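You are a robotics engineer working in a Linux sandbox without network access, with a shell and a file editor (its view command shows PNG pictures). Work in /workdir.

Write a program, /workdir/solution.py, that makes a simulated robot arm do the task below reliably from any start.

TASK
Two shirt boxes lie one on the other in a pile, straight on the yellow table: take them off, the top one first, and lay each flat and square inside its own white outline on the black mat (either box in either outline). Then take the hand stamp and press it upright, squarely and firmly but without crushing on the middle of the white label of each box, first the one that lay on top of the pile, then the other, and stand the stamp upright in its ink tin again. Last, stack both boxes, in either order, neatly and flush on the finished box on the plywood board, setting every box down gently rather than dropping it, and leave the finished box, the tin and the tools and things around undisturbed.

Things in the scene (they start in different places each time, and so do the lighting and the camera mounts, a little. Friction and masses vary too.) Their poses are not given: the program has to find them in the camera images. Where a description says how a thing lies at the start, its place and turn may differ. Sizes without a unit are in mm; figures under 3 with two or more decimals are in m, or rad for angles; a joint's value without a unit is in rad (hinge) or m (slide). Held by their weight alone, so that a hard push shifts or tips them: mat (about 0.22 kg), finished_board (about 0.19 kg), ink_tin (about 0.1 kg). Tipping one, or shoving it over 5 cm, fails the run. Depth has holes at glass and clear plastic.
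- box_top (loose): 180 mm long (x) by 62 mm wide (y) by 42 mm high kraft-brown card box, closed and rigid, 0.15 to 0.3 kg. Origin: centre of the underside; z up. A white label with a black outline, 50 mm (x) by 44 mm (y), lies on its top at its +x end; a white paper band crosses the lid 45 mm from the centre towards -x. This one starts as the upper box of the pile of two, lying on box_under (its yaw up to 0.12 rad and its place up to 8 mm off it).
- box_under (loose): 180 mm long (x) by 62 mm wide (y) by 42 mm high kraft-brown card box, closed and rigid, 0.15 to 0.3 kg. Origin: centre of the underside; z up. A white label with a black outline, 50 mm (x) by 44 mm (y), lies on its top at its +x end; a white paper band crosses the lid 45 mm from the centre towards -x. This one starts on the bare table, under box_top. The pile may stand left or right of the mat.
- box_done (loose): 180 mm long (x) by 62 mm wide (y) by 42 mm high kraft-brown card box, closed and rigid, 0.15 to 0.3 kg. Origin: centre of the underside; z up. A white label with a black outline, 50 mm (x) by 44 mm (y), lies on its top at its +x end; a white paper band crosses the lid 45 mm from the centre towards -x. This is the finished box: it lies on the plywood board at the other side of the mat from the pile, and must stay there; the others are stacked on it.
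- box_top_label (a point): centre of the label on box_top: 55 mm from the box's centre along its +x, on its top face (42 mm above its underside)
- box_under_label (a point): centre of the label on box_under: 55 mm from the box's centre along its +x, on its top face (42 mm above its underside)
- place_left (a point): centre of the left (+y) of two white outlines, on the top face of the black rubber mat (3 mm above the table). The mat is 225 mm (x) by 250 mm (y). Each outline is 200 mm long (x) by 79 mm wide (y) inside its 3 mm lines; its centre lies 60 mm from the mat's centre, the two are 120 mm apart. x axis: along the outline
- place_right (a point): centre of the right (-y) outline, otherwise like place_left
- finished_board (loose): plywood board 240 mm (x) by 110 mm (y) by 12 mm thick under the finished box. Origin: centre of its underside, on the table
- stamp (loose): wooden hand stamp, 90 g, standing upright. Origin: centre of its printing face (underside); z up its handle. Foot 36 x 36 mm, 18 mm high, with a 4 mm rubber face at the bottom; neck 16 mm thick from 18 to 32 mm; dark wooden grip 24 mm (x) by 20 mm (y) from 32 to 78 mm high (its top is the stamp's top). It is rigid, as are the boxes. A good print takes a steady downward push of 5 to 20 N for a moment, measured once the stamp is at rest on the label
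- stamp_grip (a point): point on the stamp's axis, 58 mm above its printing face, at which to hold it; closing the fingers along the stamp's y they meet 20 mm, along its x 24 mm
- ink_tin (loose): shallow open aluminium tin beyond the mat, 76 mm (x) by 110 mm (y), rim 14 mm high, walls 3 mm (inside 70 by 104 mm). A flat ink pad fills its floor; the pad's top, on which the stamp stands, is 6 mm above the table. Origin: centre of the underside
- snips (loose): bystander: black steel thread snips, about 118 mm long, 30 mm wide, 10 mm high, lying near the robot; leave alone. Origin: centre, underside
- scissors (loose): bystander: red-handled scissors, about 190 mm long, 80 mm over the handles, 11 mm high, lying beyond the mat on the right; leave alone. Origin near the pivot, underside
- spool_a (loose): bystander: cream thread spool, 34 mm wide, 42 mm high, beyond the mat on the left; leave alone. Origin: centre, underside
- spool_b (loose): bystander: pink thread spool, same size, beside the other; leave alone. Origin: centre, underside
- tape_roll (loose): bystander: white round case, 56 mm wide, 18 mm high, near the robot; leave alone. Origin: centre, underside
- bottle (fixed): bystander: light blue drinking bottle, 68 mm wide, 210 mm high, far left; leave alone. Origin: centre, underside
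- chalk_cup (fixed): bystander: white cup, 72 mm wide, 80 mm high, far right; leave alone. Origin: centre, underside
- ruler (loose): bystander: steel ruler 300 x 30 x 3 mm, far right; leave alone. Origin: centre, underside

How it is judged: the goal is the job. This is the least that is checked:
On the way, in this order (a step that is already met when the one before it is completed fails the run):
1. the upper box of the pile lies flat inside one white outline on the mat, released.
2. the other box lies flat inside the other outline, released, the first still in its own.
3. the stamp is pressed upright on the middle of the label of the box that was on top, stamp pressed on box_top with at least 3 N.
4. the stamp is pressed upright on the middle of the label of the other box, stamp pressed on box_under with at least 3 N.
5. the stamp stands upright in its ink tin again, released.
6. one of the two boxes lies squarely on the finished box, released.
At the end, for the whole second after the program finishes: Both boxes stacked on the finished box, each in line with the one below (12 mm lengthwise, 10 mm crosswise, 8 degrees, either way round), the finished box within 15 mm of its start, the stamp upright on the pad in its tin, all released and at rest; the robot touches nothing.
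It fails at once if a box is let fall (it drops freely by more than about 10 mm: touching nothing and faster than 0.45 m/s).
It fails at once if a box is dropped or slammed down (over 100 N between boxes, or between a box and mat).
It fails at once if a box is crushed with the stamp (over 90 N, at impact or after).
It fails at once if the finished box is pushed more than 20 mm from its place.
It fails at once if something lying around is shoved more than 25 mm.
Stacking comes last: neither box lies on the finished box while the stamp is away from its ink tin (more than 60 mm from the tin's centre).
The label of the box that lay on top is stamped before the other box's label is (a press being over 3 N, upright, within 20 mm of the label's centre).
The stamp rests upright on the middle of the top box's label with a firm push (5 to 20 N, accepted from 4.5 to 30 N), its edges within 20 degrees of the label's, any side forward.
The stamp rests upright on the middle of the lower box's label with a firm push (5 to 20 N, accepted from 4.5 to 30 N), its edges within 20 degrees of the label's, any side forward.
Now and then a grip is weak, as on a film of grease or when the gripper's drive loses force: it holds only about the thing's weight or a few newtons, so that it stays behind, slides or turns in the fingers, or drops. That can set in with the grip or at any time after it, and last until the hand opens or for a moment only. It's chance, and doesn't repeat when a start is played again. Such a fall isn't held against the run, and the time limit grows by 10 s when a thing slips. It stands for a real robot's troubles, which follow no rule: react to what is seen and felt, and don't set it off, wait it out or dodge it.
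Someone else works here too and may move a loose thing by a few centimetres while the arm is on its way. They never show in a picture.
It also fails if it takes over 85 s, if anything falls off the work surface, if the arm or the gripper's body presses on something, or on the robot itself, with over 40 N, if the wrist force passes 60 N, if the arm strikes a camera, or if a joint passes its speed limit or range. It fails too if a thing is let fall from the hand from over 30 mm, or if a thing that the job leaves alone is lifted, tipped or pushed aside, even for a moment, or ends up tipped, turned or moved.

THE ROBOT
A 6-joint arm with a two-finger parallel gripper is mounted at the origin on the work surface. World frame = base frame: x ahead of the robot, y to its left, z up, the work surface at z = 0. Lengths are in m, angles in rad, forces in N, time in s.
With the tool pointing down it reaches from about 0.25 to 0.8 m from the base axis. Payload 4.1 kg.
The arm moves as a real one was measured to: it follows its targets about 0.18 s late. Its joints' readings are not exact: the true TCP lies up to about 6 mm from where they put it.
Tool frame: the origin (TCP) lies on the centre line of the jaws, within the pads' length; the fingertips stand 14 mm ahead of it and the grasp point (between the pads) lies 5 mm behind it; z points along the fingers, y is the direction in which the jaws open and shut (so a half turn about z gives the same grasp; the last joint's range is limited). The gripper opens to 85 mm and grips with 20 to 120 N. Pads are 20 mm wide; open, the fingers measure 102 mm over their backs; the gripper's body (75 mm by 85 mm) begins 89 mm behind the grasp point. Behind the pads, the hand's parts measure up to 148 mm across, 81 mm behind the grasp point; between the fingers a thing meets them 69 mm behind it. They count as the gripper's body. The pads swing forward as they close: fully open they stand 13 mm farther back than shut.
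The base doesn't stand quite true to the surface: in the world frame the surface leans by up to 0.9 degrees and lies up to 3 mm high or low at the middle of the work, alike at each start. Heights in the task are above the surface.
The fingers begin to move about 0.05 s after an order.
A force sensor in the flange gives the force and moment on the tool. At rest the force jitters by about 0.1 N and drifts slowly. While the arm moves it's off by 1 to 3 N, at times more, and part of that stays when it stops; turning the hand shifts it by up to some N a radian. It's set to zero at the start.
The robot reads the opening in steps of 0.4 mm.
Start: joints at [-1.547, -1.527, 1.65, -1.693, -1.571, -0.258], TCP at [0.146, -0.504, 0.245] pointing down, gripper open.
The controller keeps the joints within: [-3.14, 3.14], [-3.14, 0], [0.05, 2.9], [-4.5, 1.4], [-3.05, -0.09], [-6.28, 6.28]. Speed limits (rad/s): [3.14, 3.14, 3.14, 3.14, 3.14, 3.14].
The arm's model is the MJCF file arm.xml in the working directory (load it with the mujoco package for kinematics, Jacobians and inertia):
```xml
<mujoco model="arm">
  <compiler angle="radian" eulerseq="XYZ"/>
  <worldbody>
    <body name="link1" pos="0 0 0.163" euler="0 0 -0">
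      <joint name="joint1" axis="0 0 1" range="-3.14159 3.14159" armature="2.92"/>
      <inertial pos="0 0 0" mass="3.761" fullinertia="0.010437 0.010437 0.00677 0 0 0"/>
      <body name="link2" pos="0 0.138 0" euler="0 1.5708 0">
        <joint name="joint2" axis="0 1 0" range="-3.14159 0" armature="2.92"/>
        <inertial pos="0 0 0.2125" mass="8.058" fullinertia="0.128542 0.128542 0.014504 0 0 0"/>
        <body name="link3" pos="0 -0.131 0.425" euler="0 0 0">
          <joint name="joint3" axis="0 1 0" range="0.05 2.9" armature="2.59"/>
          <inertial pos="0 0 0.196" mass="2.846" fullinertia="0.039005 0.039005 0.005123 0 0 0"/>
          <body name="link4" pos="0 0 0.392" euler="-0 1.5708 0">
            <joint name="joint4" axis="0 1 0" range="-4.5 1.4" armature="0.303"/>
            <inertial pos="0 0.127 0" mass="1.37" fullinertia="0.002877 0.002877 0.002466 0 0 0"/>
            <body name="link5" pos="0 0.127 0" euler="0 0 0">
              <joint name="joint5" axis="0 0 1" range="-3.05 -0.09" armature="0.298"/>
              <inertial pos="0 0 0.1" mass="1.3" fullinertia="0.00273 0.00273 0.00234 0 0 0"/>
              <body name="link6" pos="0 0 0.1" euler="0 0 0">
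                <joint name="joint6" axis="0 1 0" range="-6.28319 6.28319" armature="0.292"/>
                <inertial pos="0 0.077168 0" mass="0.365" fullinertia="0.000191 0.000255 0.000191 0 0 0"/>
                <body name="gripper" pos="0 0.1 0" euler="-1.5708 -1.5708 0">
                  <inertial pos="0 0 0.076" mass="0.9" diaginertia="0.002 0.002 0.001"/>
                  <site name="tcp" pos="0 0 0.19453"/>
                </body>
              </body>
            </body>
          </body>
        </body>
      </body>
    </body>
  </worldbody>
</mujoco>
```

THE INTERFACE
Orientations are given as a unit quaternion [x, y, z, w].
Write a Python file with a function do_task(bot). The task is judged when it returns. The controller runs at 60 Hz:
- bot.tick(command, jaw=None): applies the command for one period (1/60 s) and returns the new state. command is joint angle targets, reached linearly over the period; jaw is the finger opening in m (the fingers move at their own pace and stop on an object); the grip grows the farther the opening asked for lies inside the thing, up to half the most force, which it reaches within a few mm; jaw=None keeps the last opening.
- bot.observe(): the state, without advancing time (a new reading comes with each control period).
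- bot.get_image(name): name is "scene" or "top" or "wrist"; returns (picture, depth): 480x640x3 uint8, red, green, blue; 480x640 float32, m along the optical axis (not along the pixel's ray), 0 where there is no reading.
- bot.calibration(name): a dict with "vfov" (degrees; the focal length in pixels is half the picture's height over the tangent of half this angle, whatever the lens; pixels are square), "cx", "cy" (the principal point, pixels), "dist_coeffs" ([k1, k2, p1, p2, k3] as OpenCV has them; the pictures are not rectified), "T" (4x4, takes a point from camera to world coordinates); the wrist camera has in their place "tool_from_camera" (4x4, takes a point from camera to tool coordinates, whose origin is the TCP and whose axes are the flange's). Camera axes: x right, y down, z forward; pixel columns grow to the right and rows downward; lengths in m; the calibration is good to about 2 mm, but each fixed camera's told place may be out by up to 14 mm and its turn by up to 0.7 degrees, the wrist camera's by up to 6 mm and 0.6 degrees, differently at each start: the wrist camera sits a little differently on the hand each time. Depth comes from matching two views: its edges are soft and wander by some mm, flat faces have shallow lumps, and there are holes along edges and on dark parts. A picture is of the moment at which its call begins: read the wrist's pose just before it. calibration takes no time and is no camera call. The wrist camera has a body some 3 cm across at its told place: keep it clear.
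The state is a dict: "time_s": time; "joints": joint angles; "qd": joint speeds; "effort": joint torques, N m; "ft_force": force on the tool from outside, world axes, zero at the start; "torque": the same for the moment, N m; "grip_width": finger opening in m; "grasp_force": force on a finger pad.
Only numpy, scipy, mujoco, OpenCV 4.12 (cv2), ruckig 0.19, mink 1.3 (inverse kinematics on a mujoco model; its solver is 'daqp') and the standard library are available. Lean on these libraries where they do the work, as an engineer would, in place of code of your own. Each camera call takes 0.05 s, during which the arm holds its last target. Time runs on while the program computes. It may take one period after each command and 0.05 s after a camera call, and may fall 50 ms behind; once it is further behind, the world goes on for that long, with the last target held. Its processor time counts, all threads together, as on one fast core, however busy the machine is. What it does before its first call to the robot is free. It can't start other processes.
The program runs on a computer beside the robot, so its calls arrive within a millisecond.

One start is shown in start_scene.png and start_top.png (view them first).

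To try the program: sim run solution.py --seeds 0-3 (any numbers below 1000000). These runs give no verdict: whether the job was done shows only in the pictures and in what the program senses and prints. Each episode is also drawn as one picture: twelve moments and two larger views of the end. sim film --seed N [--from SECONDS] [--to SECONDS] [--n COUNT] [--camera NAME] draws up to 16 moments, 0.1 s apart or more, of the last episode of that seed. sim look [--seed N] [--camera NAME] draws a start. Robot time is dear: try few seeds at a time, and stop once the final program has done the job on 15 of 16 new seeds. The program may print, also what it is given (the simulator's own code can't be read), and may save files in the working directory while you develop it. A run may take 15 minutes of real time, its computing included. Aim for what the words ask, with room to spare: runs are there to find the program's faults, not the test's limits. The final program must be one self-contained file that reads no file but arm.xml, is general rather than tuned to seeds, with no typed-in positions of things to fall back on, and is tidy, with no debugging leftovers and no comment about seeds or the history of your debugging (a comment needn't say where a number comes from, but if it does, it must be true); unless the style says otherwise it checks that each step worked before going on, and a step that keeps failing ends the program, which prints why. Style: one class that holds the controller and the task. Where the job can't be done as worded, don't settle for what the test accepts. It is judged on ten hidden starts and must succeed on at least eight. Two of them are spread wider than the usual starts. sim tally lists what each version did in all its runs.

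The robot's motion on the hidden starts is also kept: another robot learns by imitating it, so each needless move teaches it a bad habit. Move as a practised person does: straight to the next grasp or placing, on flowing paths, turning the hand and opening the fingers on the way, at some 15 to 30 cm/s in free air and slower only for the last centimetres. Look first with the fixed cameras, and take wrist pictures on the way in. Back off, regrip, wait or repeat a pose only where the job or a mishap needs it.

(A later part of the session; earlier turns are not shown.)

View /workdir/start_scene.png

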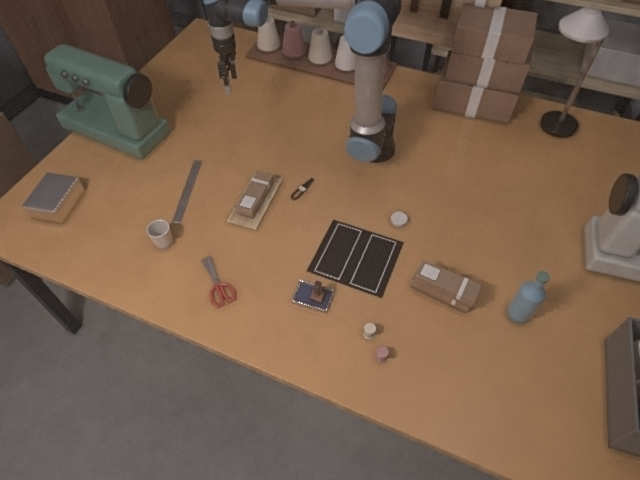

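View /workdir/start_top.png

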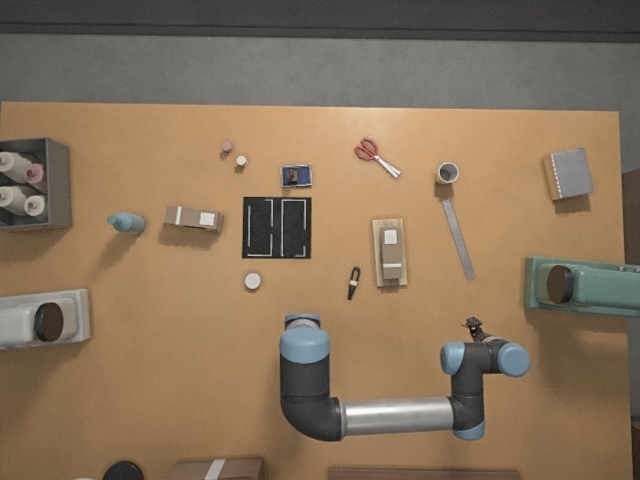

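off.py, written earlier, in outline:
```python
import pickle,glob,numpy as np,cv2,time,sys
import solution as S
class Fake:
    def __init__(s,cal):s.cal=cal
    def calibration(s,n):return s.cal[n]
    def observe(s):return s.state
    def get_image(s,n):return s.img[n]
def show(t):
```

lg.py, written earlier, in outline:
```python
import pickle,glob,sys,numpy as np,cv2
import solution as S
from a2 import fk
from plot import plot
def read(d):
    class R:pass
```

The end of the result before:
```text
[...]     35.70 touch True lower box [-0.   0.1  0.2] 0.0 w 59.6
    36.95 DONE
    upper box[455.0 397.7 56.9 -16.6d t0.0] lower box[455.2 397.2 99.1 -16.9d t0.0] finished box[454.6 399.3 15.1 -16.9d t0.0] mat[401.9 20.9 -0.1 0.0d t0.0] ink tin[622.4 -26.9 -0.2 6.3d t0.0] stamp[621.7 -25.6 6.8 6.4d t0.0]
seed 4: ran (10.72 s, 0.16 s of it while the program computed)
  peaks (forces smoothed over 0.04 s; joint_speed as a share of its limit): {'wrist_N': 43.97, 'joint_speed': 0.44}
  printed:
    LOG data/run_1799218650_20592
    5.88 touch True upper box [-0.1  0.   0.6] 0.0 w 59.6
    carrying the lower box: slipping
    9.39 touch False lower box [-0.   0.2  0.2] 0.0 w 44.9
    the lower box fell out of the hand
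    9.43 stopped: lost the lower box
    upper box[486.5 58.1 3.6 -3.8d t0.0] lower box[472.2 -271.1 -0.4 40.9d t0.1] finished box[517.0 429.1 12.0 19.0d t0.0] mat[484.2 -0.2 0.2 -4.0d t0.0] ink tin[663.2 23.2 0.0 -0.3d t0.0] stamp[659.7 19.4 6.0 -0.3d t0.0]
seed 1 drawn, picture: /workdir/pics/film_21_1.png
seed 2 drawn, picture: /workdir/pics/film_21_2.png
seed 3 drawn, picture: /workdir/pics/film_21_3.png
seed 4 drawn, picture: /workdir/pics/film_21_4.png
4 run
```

```bash
cd /workdir; python lg.py 20587 ticks 9.3 9.8 | cut -c1-130; echo; python lg.py 20592 ticks 8.6 9.5 | cut -c1-130; python lg.py 20586 looks 11 19; python lg.py 20588 plot; python lg.py 20586 pics 13.5 17.5
```

View /workdir/pics/f.png

View /workdir/pics/m.png

View /workdir/pics/film_21_3.png

```text
9.358 [ 358.8 -305.7   37.5] [ 358.5 -305.5   18.6] F [-2.2 -0.7 -2.9] M [ 7.1  7.1 -1.5] w 60.7 g 35.0
9.375 [ 359.  -305.4   40.8] [ 358.5 -305.5   19.8] F [-2.2 -1.3 -2.6] M [ 2.2  2.4 -1. ] w 60.7 g 33.7
9.392 [ 359.4 -304.5   43.9] [ 358.6 -305.6   21. ] F [-1.8 -0.9 -3.5] M [-3.4 -6.  -1.5] w 60.7 g 33.1
9.408 [ 360.  -303.1   46.7] [ 358.6 -305.6   22.4] F [-2.  -0.3 -4.1] M [-0.4  3.2 -2.6] w 60.7 g 32.0
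9.425 [ 360.8 -301.4   49.1] [ 358.6 -305.5   24.1] F [-2.1 -0.5 -3.6] M [-1.4  3.7 -1.9] w 60.7 g 30.4
9.442 [ 361.7 -299.3   51.1] [ 358.6 -305.4   26. ] F [-2.3 -0.9 -2.6] M [-5.1  5.2 -2.1] w 60.7 g 28.2
9.458 [ 362.7 -297.1   53. ] [ 358.7 -305.3   28.1] F [-2.2 -0.6 -3.2] M [-5.6  7.  -2.3] w 60.7 g 25.7
9.475 [ 366.  -289.7   56.2] [ 358.9 -305.1   30.4] F [-3.5 -1.4 -2.4] M [-8.7 33.9 -1.1] w 60.7 g 23.6
9.542 [ 369.6 -281.6   57.6] [ 360.6 -302.    39.8] F [-2.2 -1.  -0.7] M [-13.3   8.2  -1.6] w 60.7 g 18.9
9.558 [ 370.6 -279.    57.9] [ 361.3 -300.8   42. ] F [-1.5 -0.5 -0.2] M [-7.7  5.4 -1.4] w 60.7 g 17.9
9.575 [ 371.4 -276.9   58.1] [ 362.  -299.4   44.1] F [-2.2 -1.1  0.3] M [-23.    9.6  -0.7] w 60.7 g 17.7
9.592 [ 372.1 -275.3   58.4] [ 362.7 -297.9   45.9] F [-2.8 -1.9 -0.5] M [-29.   13.2  -0.7] w 60.3 g 21.8
9.608 [ 372.7 -274.1   58.7] [ 363.5 -296.1   47.6] F [-2.8 -1.9 -0.8] M [-27.3   9.   -1.7] w 59.9 g 25.8
9.625 [ 373.  -273.3   59.1] [ 364.4 -294.1   49.1] F [-2.3 -2.3 -0.5] M [-21.    6.2  -1.6] w 59.6 g 28.2
9.642 [ 373.2 -273.    59.5] [ 365.3 -292.    50.4] F [-2.3 -1.7 -1.6] M [-14.    3.5  -1.4] w 59.2 g 29.6
9.658 [ 373.2 -273.    60. ] [ 366.2 -289.9   51.6] F [-2.  -1.4 -1.3] M [-6.9  2.4 -2.3] w 58.8 g 30.0
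9.675 [ 373.2 -273.    60.3] [ 367.1 -287.9   52.7] F [-1.  -0.3  1.5] M [ 8.8 -2.5 -2.6] w 56.2 g 0.7
9.692 [ 373.2 -273.    60.8] [ 368.  -286.    53.7] F [-1.   0.3  0.7] M [11.9 -3.5 -2.7] w 52.4 g 0.0
9.708 [ 373.2 -273.    60.8] [ 368.7 -284.2   54.6] F [-1.6  0.3  0.8] M [11.1 -4.3 -3.2] w 48.6 g 0.0
9.775 [ 373.2 -273.    61.1] [ 370.9 -278.9   57.4] F [-2.4 -0.4  0.7] M [10.  -3.3 -2.6] w 44.9 g 0.0
9.792 [ 373.2 -273.    61.1] [ 371.3 -278.    57.9] F [-2.1 -0.8  0.8] M [ 7.6 -3.  -2.8] w 44.9 g 0.0

8.608 [ 471.5 -271.3   16.4] [ 471.6 -271.4   17. ] F [-5.5  6.3 28.3] M [157.1 188.8  -1.6] w 59.9 g 60.1
8.625 [ 471.5 -271.3   16.4] [ 471.9 -271.6   17.4] F [-0.7  4.6 16. ] M [98.2 71.5  0.6] w 59.6 g 64.7
8.642 [ 471.5 -271.3   16.4] [ 471.9 -271.6   17.4] F [-1.9  4.3 13.5] M [86.  97.  -2.5] w 59.6 g 64.1
8.708 [ 471.5 -271.3   16.6] [ 471.9 -271.6   17.3] F [-2.4  5.  16.5] M [114.7 114.4  -2.6] w 59.6 g 64.5
8.725 [ 471.5 -271.3   17.2] [ 471.9 -271.6   17.3] F [-2.5  5.2 16.6] M [117.5 117.1  -3.3] w 59.6 g 64.6
8.742 [ 471.5 -271.3   18. ] [ 471.9 -271.6   17.3] F [-2.5  5.1 16.4] M [118.3 118.2  -3.7] w 59.6 g 64.6
8.758 [ 471.5 -271.3   19.1] [ 471.9 -271.6   17.3] F [-2.3  4.9 15.6] M [109.4 107.6  -4.3] w 59.6 g 64.5
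8.775 [ 471.5 -271.3   20.5] [ 471.9 -271.6   17.4] F [-1.3  4.3 12.8] M [83.2 77.6 -3.7] w 59.6 g 64.4
8.792 [ 471.5 -271.3   22.2] [ 471.9 -271.6   17.4] F [0.9 2.4 5.4] M [  5.1 -15.2  -6.9] w 59.6 g 65.6
8.808 [ 471.5 -271.3   24.1] [ 471.8 -271.6   17.4] F [0.9 2.  0.4] M [-13.1 -24.1   0.4] w 59.6 g 64.9
8.825 [ 471.5 -271.3   30.7] [ 471.7 -271.5   17.5] F [ 0.2  2.6 -2.7] M [ 4.  -1.4  1.1] w 59.6 g 64.6
8.892 [ 471.5 -271.1   38.6] [ 471.2 -271.    19.8] F [ 0.   3.5 -1.9] M [13.1  3.2  0.7] w 61.5 g 15.6
8.908 [ 471.5 -270.7   41.8] [ 471.2 -271.    20.9] F [ 0.3  3.5 -0.9] M [9.6 0.6 1. ] w 61.8 g 8.3
8.925 [ 471.6 -269.6   44.9] [ 471.3 -271.1   22.2] F [ 0.1  3.3 -1.2] M [10.5  2.7  1.1] w 61.8 g 7.9
8.942 [ 471.6 -268.1   47.6] [ 471.3 -271.1   23.6] F [ 0.8  2.8 -2.8] M [-0.4 -6.7  1.2] w 61.8 g 7.6
8.958 [ 471.7 -266.1   49.8] [ 471.3 -271.    25.3] F [ 1.1  2.7 -1.8] M [-1.7 -6.9  0.6] w 61.8 g 7.3
8.975 [ 471.8 -263.7   51.8] [ 471.3 -271.    27.2] F [ 1.   2.4 -2. ] M [-4.2 -6.8  1.5] w 61.8 g 7.0
8.992 [ 471.8 -261.6   53.4] [ 471.3 -270.8   29.3] F [ 0.4  2.4 -1.8] M [-6.8 -7.1  1.2] w 61.8 g 6.6
9.008 [ 471.9 -259.7   54.4] [ 471.4 -270.5   31.6] F [ 0.2  1.5 -1.3] M [-11.8  -6.4   1.4] w 61.8 g 6.3
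9.025 [ 472.  -258.2   55.1] [ 471.5 -270.1   33.9] F [ 0.3  1.9 -1. ] M [-14.5  -7.9   2.9] w 61.8 g 5.9
9.042 [ 472.  -257.2   55.4] [ 471.6 -269.4   36.2] F [-0.2  1.5  0.1] M [-15.2  -8.6   2.4] w 61.8 g 5.6
9.058 [ 472.  -256.7   55.6] [ 471.7 -268.6   38.5] F [0.3 2.  0.4] M [-12.4  -8.1   1.7] w 61.8 g 5.3
9.075 [ 472.  -256.6   55.6] [ 471.8 -267.7   40.6] F [0.4 1.8 0.6] M [-9.7 -8.9  0.3] w 61.8 g 5.1
9.092 [ 472.  -256.6   55.6] [ 471.9 -266.6   42.7] F [0.5 2.  1. ] M [-6.7 -8.1  1.6] w 61.5 g 5.2
9.108 [ 472.  -256.6   55.9] [ 471.9 -265.5   44.5] F [0.5 2.3 1. ] M [-1.  -6.1  1.7] w 61.5 g 6.2
9.125 [ 472.  -256.6   56.5] [ 472.  -264.4   46.1] F [0.3 2.4 0.8] M [ 2.3 -5.6  3. ] w 61.5 g 7.1
9.142 [ 472.  -256.6   57.3] [ 472.1 -263.4   47.6] F [0.8 2.4 0.9] M [ 5.4 -5.2  1.4] w 61.5 g 7.6
9.158 [ 472.  -257.4   57.7] [ 472.1 -262.5   48.9] F [0.2 3.2 0.3] M [ 6.4 -5.   1.1] w 61.5 g 7.8
9.175 [ 472.  -258.7   57.8] [ 472.1 -261.6   50. ] F [-0.1  3.3  0.2] M [ 6.  -4.2  1.2] w 61.1 g 7.9
9.192 [ 472.  -260.1   57.9] [ 472.1 -260.9   51. ] F [-0.3  3.3 -0.4] M [ 7.8 -3.2  1.9] w 61.1 g 8.0
9.208 [ 472.  -261.8   58. ] [ 472.1 -260.3   51.9] F [0.2 3.8 0.3] M [14.3 -1.1  0.8] w 60.7 g 7.8
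9.225 [ 471.9 -266.2   57. ] [ 472.1 -259.8   52.7] F [0.5 3.4 6.1] M [33.3 15.4 -0.2] w 57.7 g 3.2
9.292 [ 471.9 -269.2   53.4] [ 472.3 -260.4   55.4] F [0.4 3.5 0.2] M [15.8 -0.3  0.3] w 45.6 g 0.0
9.308 [ 471.9 -269.4   52.4] [ 472.2 -261.    55.7] F [0.  3.2 0.3] M [11.3  0.3  0.9] w 45.2 g 0.0
9.325 [ 471.9 -269.6   51.9] [ 472.2 -261.6   55.9] F [-0.   3.6  0.9] M [15.5  1.   0.6] w 45.2 g 0.0
9.342 [ 471.9 -269.6   51.9] [ 472.2 -262.3   56. ] F [0.3 3.3 1.3] M [14.4 -0.8  0.7] w 44.9 g 0.0
9.408 [ 471.9 -269.6   52.2] [ 472.2 -265.2   55. ] F [-1.3 10.8 23.2] M [268.6  85.6  -7.6] w 44.9 g 11.5
9.425 [ 471.9 -269.6   52.2] [ 472.4 -265.8   55. ] F [-1.1 10.7 27. ] M [285.1  86.3  -8.7] w 44.9 g 13.4
51 11.11 upper[520.8 -77.3 3.5 -4.4 c4] lower[512.2 -196.2 3.8 -4.6 c5] 
52 11.29 upper[521.0 -77.7 3.5 -4.3 c4] mat[516.2 -136.6 0.7 -4.4 c18] 
53 11.47 upper[520.9 -77.4 3.5 -4.1 c4] lower[512.4 -196.4 3.8 -4.5 c20] 
54 11.66 mat[516.4 -136.2 0.7 -4.6 c22] 
55 11.84 upper[519.7 -77.9 3.8 -3.6 c7] 
56 12.03 lower[511.6 -195.9 4.4 -4.4 c20] stamp[700.1 -61.1 6.8 -18.6 c3] 
57 12.21 mat[515.3 -134.9 1.5 -4.6 c42] 
58 12.39 ink t[693.1 -57.3 1.7 -4.4 c57] stamp[698.5 -59.2 7.6 -19.0 c9] 
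59 12.57 
60 12.76 lower[510.8 -195.8 5.8 -4.2 c7] 
61 12.94 mat[514.0 -134.4 2.5 -4.4 c21] stamp[698.4 -59.5 8.1 -17.4 c9] 
62 13.12 ink t[692.0 -58.0 2.2 -4.2 c48] 
63 13.54 [  1.3 -53.3   0. ]
64 13.72 mat[513.3 -133.9 2.6 -4.6 c7] [  1.4 -53.4   0. ]
65 13.91 ink t[691.5 -57.8 2.3 -4.5 c54] [  1.3 -53.4   0. ]
66 14.09 lower[510.6 -195.2 5.5 -3.9 c3] [  1.4 -53.3   0. ]
67 14.28 mat[512.7 -134.7 1.9 -4.5 c6] [  1.4 -53.2   0. ]
68 14.46 ink t[692.9 -58.6 1.5 -4.4 c83] [  1.4 -53.3   0. ]
69 14.64 [  1.2 -53.3   0. ]
70 16.02 lower[509.7 -194.3 4.8 -4.6 c10] mat[513.3 -135.7 1.5 -4.5 c21] [  1.4 -53.3   0. ]
71 16.21 upper[518.5 -77.4 4.5 -3.4 c3] ink t[693.6 -59.1 1.2 -4.4 c86] [  1.4 -53.2   0. ]
72 16.39 lower[508.9 -194.3 4.7 -4.9 c24] [  1.3 -53.3   0. ]
73 16.57 upper[517.3 -75.4 4.5 -5.0 c16] mat[512.2 -136.4 1.5 -4.5 c44] [  1.3 -53.2   0. ]
74 16.76 lower[509.1 -195.2 4.8 -4.8 c26] ink t[693.6 -60.1 1.4 -3.7 c43] [  1.3 -53.2   0. ]
75 17.06 upper[516.5 -75.9 4.6 -5.0 c25] finis[391.0 226.2 13.5 0.0 c4] [  1.4 -53.3   0. ]
76 17.24 upper[516.3 -76.3 4.6 -4.9 c26] mat[511.6 -137.1 1.7 -4.5 c50] [  1.3 -53.3   0. ]
77 17.43 upper[516.2 -75.7 4.5 -5.1 c25] lower[509.4 -195.7 4.7 -4.9 c27] [  1.3 -53.3   0. ]
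78 17.61 upper[516.4 -75.4 4.5 -5.0 c20] ink t[694.1 -61.3 1.3 -4.1 c46] [  1.4 -53.3   0. ]
79 17.79 upper[517.7 -75.2 4.5 -5.1 c10] [  1.3 -53.3   0. ]
80 18.89 lower[509.5 -195.0 4.7 -4.7 c24] mat[513.0 -136.5 1.4 -4.4 c32] [  1.4 -53.2   0. ]
```

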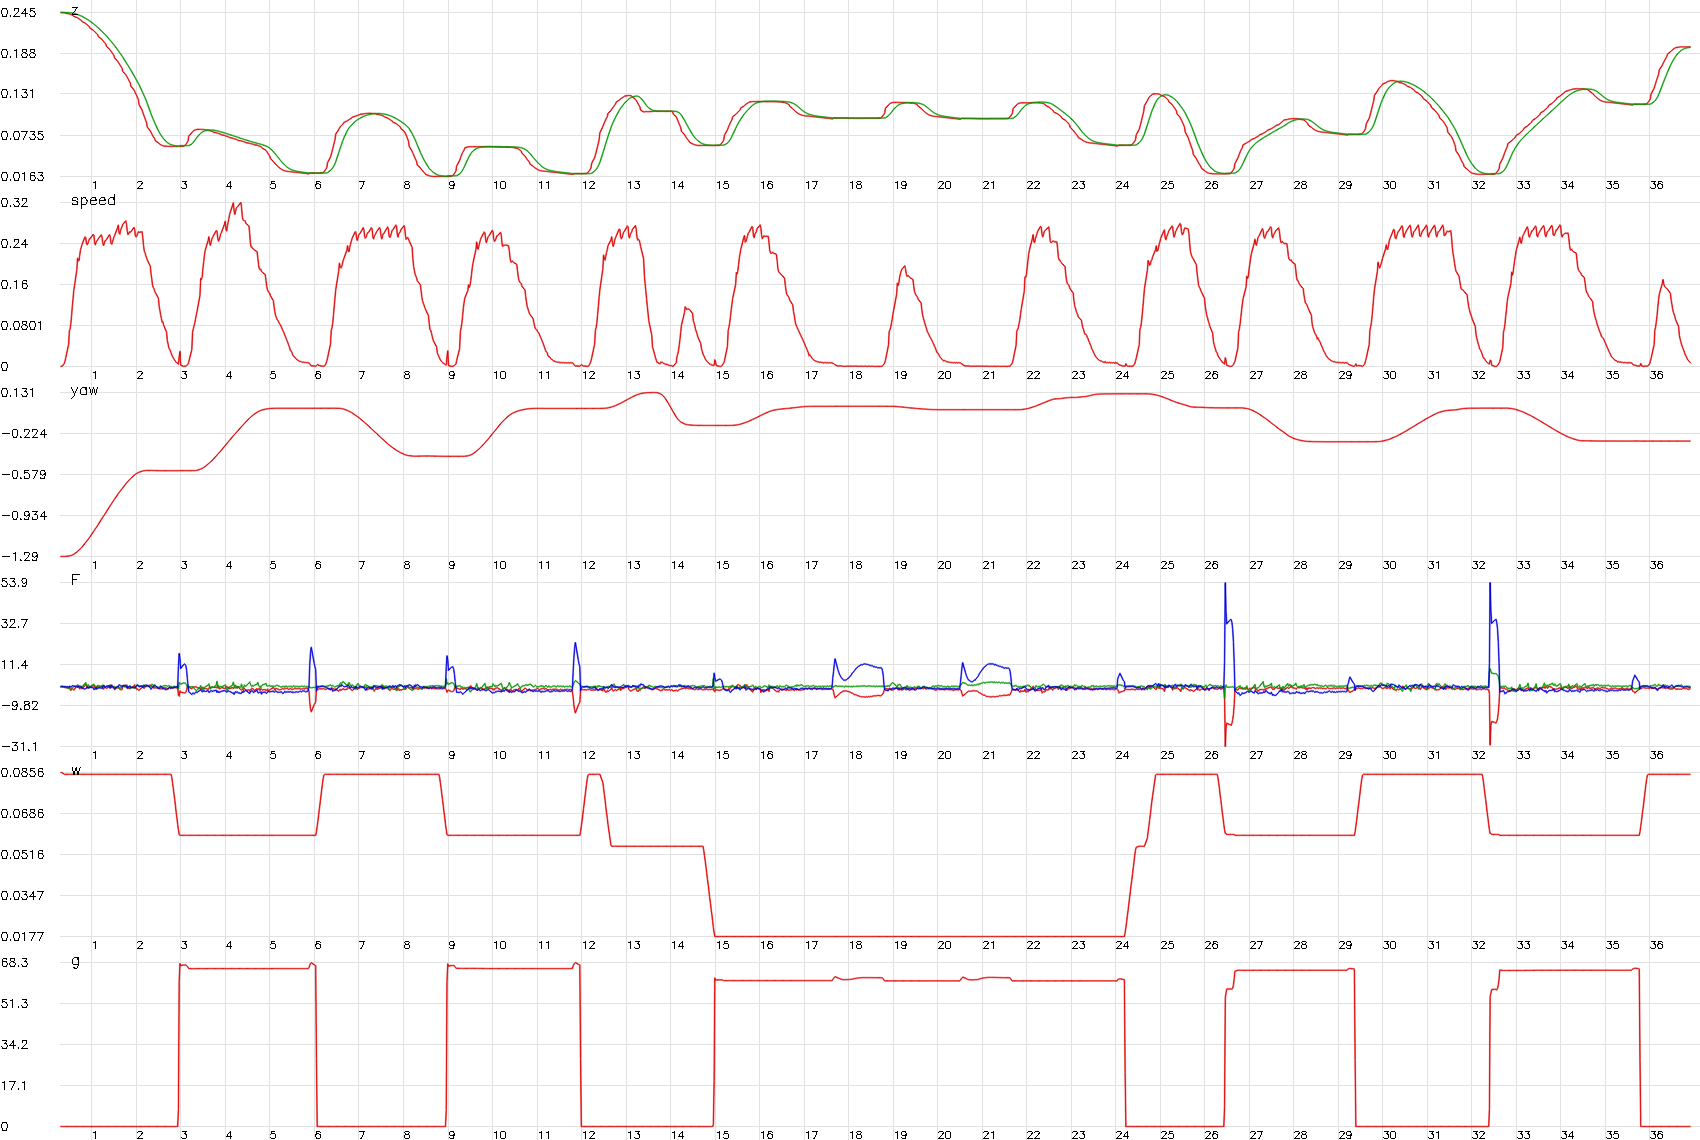

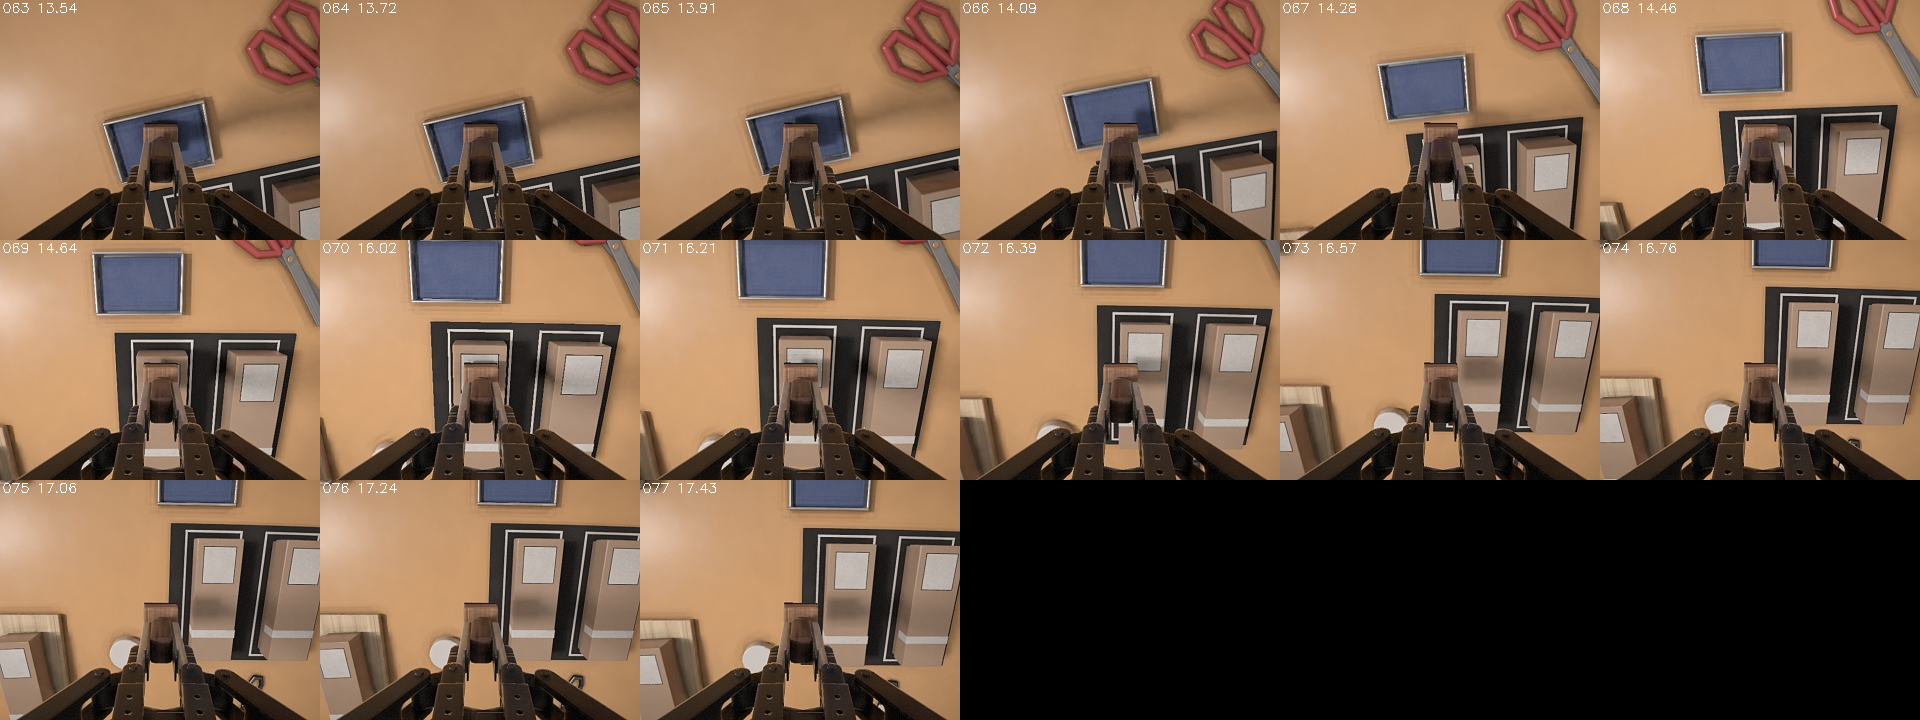

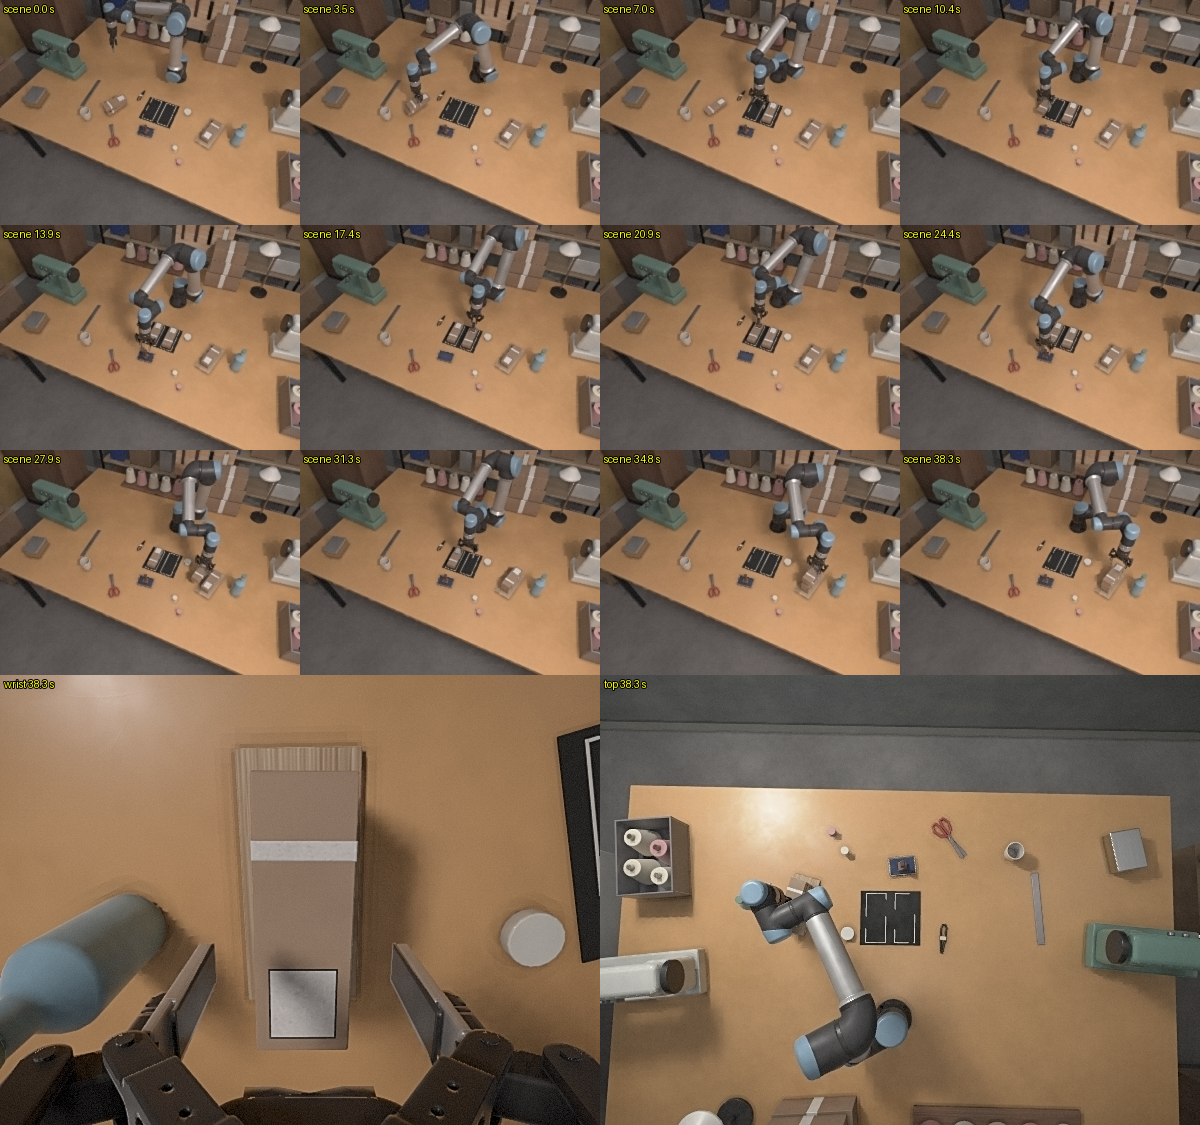

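```bash
cd /workdir; python lg.py 20588 looks 12 15.2; cat > rp.py <<'E'
# replay one tracked thing in given pictures, drawing the evidence
from off import *
import lg,copy
from types import SimpleNamespace as NS
def setup(r):
    b=Fake(r.cal);n,b.state,im,dp=load(r.dir+'/p001.pkl');b.img={'wrist':(im,dp)};c=S.BoxStamper(b);c.calibrate_wrist();return b,c
def state(r,b,c,n):
    i=[k[1] for k in r.looks].index(n);prev=r.looks[max(i-1,0)];cur=r.looks[i]
    c.things=[NS(**copy.deepcopy(t)) for t in prev[3]];c.held=next((t for t in c.things if t.name==cur[5]),None);c.grip=prev[4]
    for t in c.things:t.__dict__.setdefault('sure',True)
    _,b.state,im,dp=load(r.dir+'/p%03d.pkl'%n);b.img={'wrist':(im,dp)};return c.picture('wrist')
if __name__=='__main__':
  r=lg.read(lg.find(sys.argv[1]));b,c=setup(r);o=[]
  for n in map(int,sys.argv[3:]):
    v=state(r,b,c,n);t=[t for t in c.things if t.name.startswith(sys.argv[2])][0];L={}
    def prof(f,e,a):
        if e=='return' and f.f_code.co_name=='track':L.update(f.f_locals)
    sys.setprofile(prof);c.track(v,t);sys.setprofile(None)
    if 'covered' in L:
        print(n,t.seen==v.time,show(t),'in',L['inside'][L['covered']].sum(),'out',L['outside'][L['covered']].sum(),'enough',L['enough'])
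        e=np.dstack([L['covered']*120,L['inside']*255,L['outside']*200]).astype('u1');o.append(cv2.resize(np.vstack([L['rgb'][...,::-1],e]),(300,600),interpolation=0))
    else:print(n,'early')
  cv2.imwrite('pics/f.png',np.hstack(o))
E
python rp.py 20588 stamp $(python lg.py 20588 looks 12.8 14.0 | cut -d' ' -f1); cp pics/f.png pics/m.png;  python rp.py 20586 upper 66 67 68 69 70
```

View /workdir/pics/m.png

View /workdir/pics/f.png

```text
56 12.03 upper[407.1 80.0 3.2 -0.2 c4] lower[406.0 -38.7 2.5 -0.8 c5] 
57 12.22 upper[406.7 79.6 3.2 0.1 c3] mat[406.9 21.3 -0.3 -0.4 c12] 
58 12.40 upper[406.8 80.0 3.3 0.0 c4] lower[406.2 -38.9 2.5 -0.6 c18] 
59 12.58 upper[406.7 80.5 3.4 0.3 c12] mat[406.1 21.5 -0.3 -0.3 c21] 
60 12.77 upper[406.8 80.6 3.6 0.3 c11] lower[406.1 -38.5 2.8 -0.7 c21] 
61 12.95 ink t[623.0 -24.4 -0.5 4.7 c39] 
62 13.13 mat[405.5 22.5 0.7 -0.2 c22] 
63 13.32 
64 13.50 stamp[623.2 -25.4 6.6 -8.9 c9] 
65 13.68 ink t[622.3 -23.0 0.7 6.9 c38] 
66 13.87 mat[405.6 23.0 1.3 0.1 c8] 
67 14.05 
68 14.23 
69 14.42 ink t[622.3 -25.5 0.5 6.8 c43] 
70 14.60 ink t[622.1 -26.3 0.7 6.5 c50] 
71 15.02 ink t[622.4 -27.1 0.6 6.5 c51] [  2.4 -53.4   0. ]
72 15.20 ink t[622.5 -27.4 0.7 6.2 c53] [  2.1 -53.4   0. ]
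61 early
62 False stamp[625.9 -25.9 6.0 7.5° c0] in 37 out 0 enough 373.2479999999999
63 False stamp[625.9 -25.9 6.0 7.5° c0] in 311 out 0 enough 373.2479999999999
64 True stamp[623.3 -25.3 6.6 -9.5° c8] in 410 out 0 enough 373.2479999999999
65 False stamp[623.2 -25.4 6.6 -8.9° c9] in 330 out 0 enough 373.2479999999999
66 False stamp[623.2 -25.4 6.6 -8.9° c9] in 300 out 0 enough 373.2479999999999
66 False upper[519.7 -77.9 3.8 -3.6° c7] in 101 out 2 enough 991.9999999999998
67 False upper[519.7 -77.9 3.8 -3.6° c7] in 556 out 1 enough 991.9999999999998
68 False upper[519.7 -77.9 3.8 -3.6° c7] in 936 out 0 enough 991.9999999999998
69 False upper[519.7 -77.9 3.8 -3.6° c7] in 983 out 0 enough 991.9999999999998
70 True upper[518.6 -77.9 4.5 -3.5° c3] in 1241 out 0 enough 991.9999999999998
```

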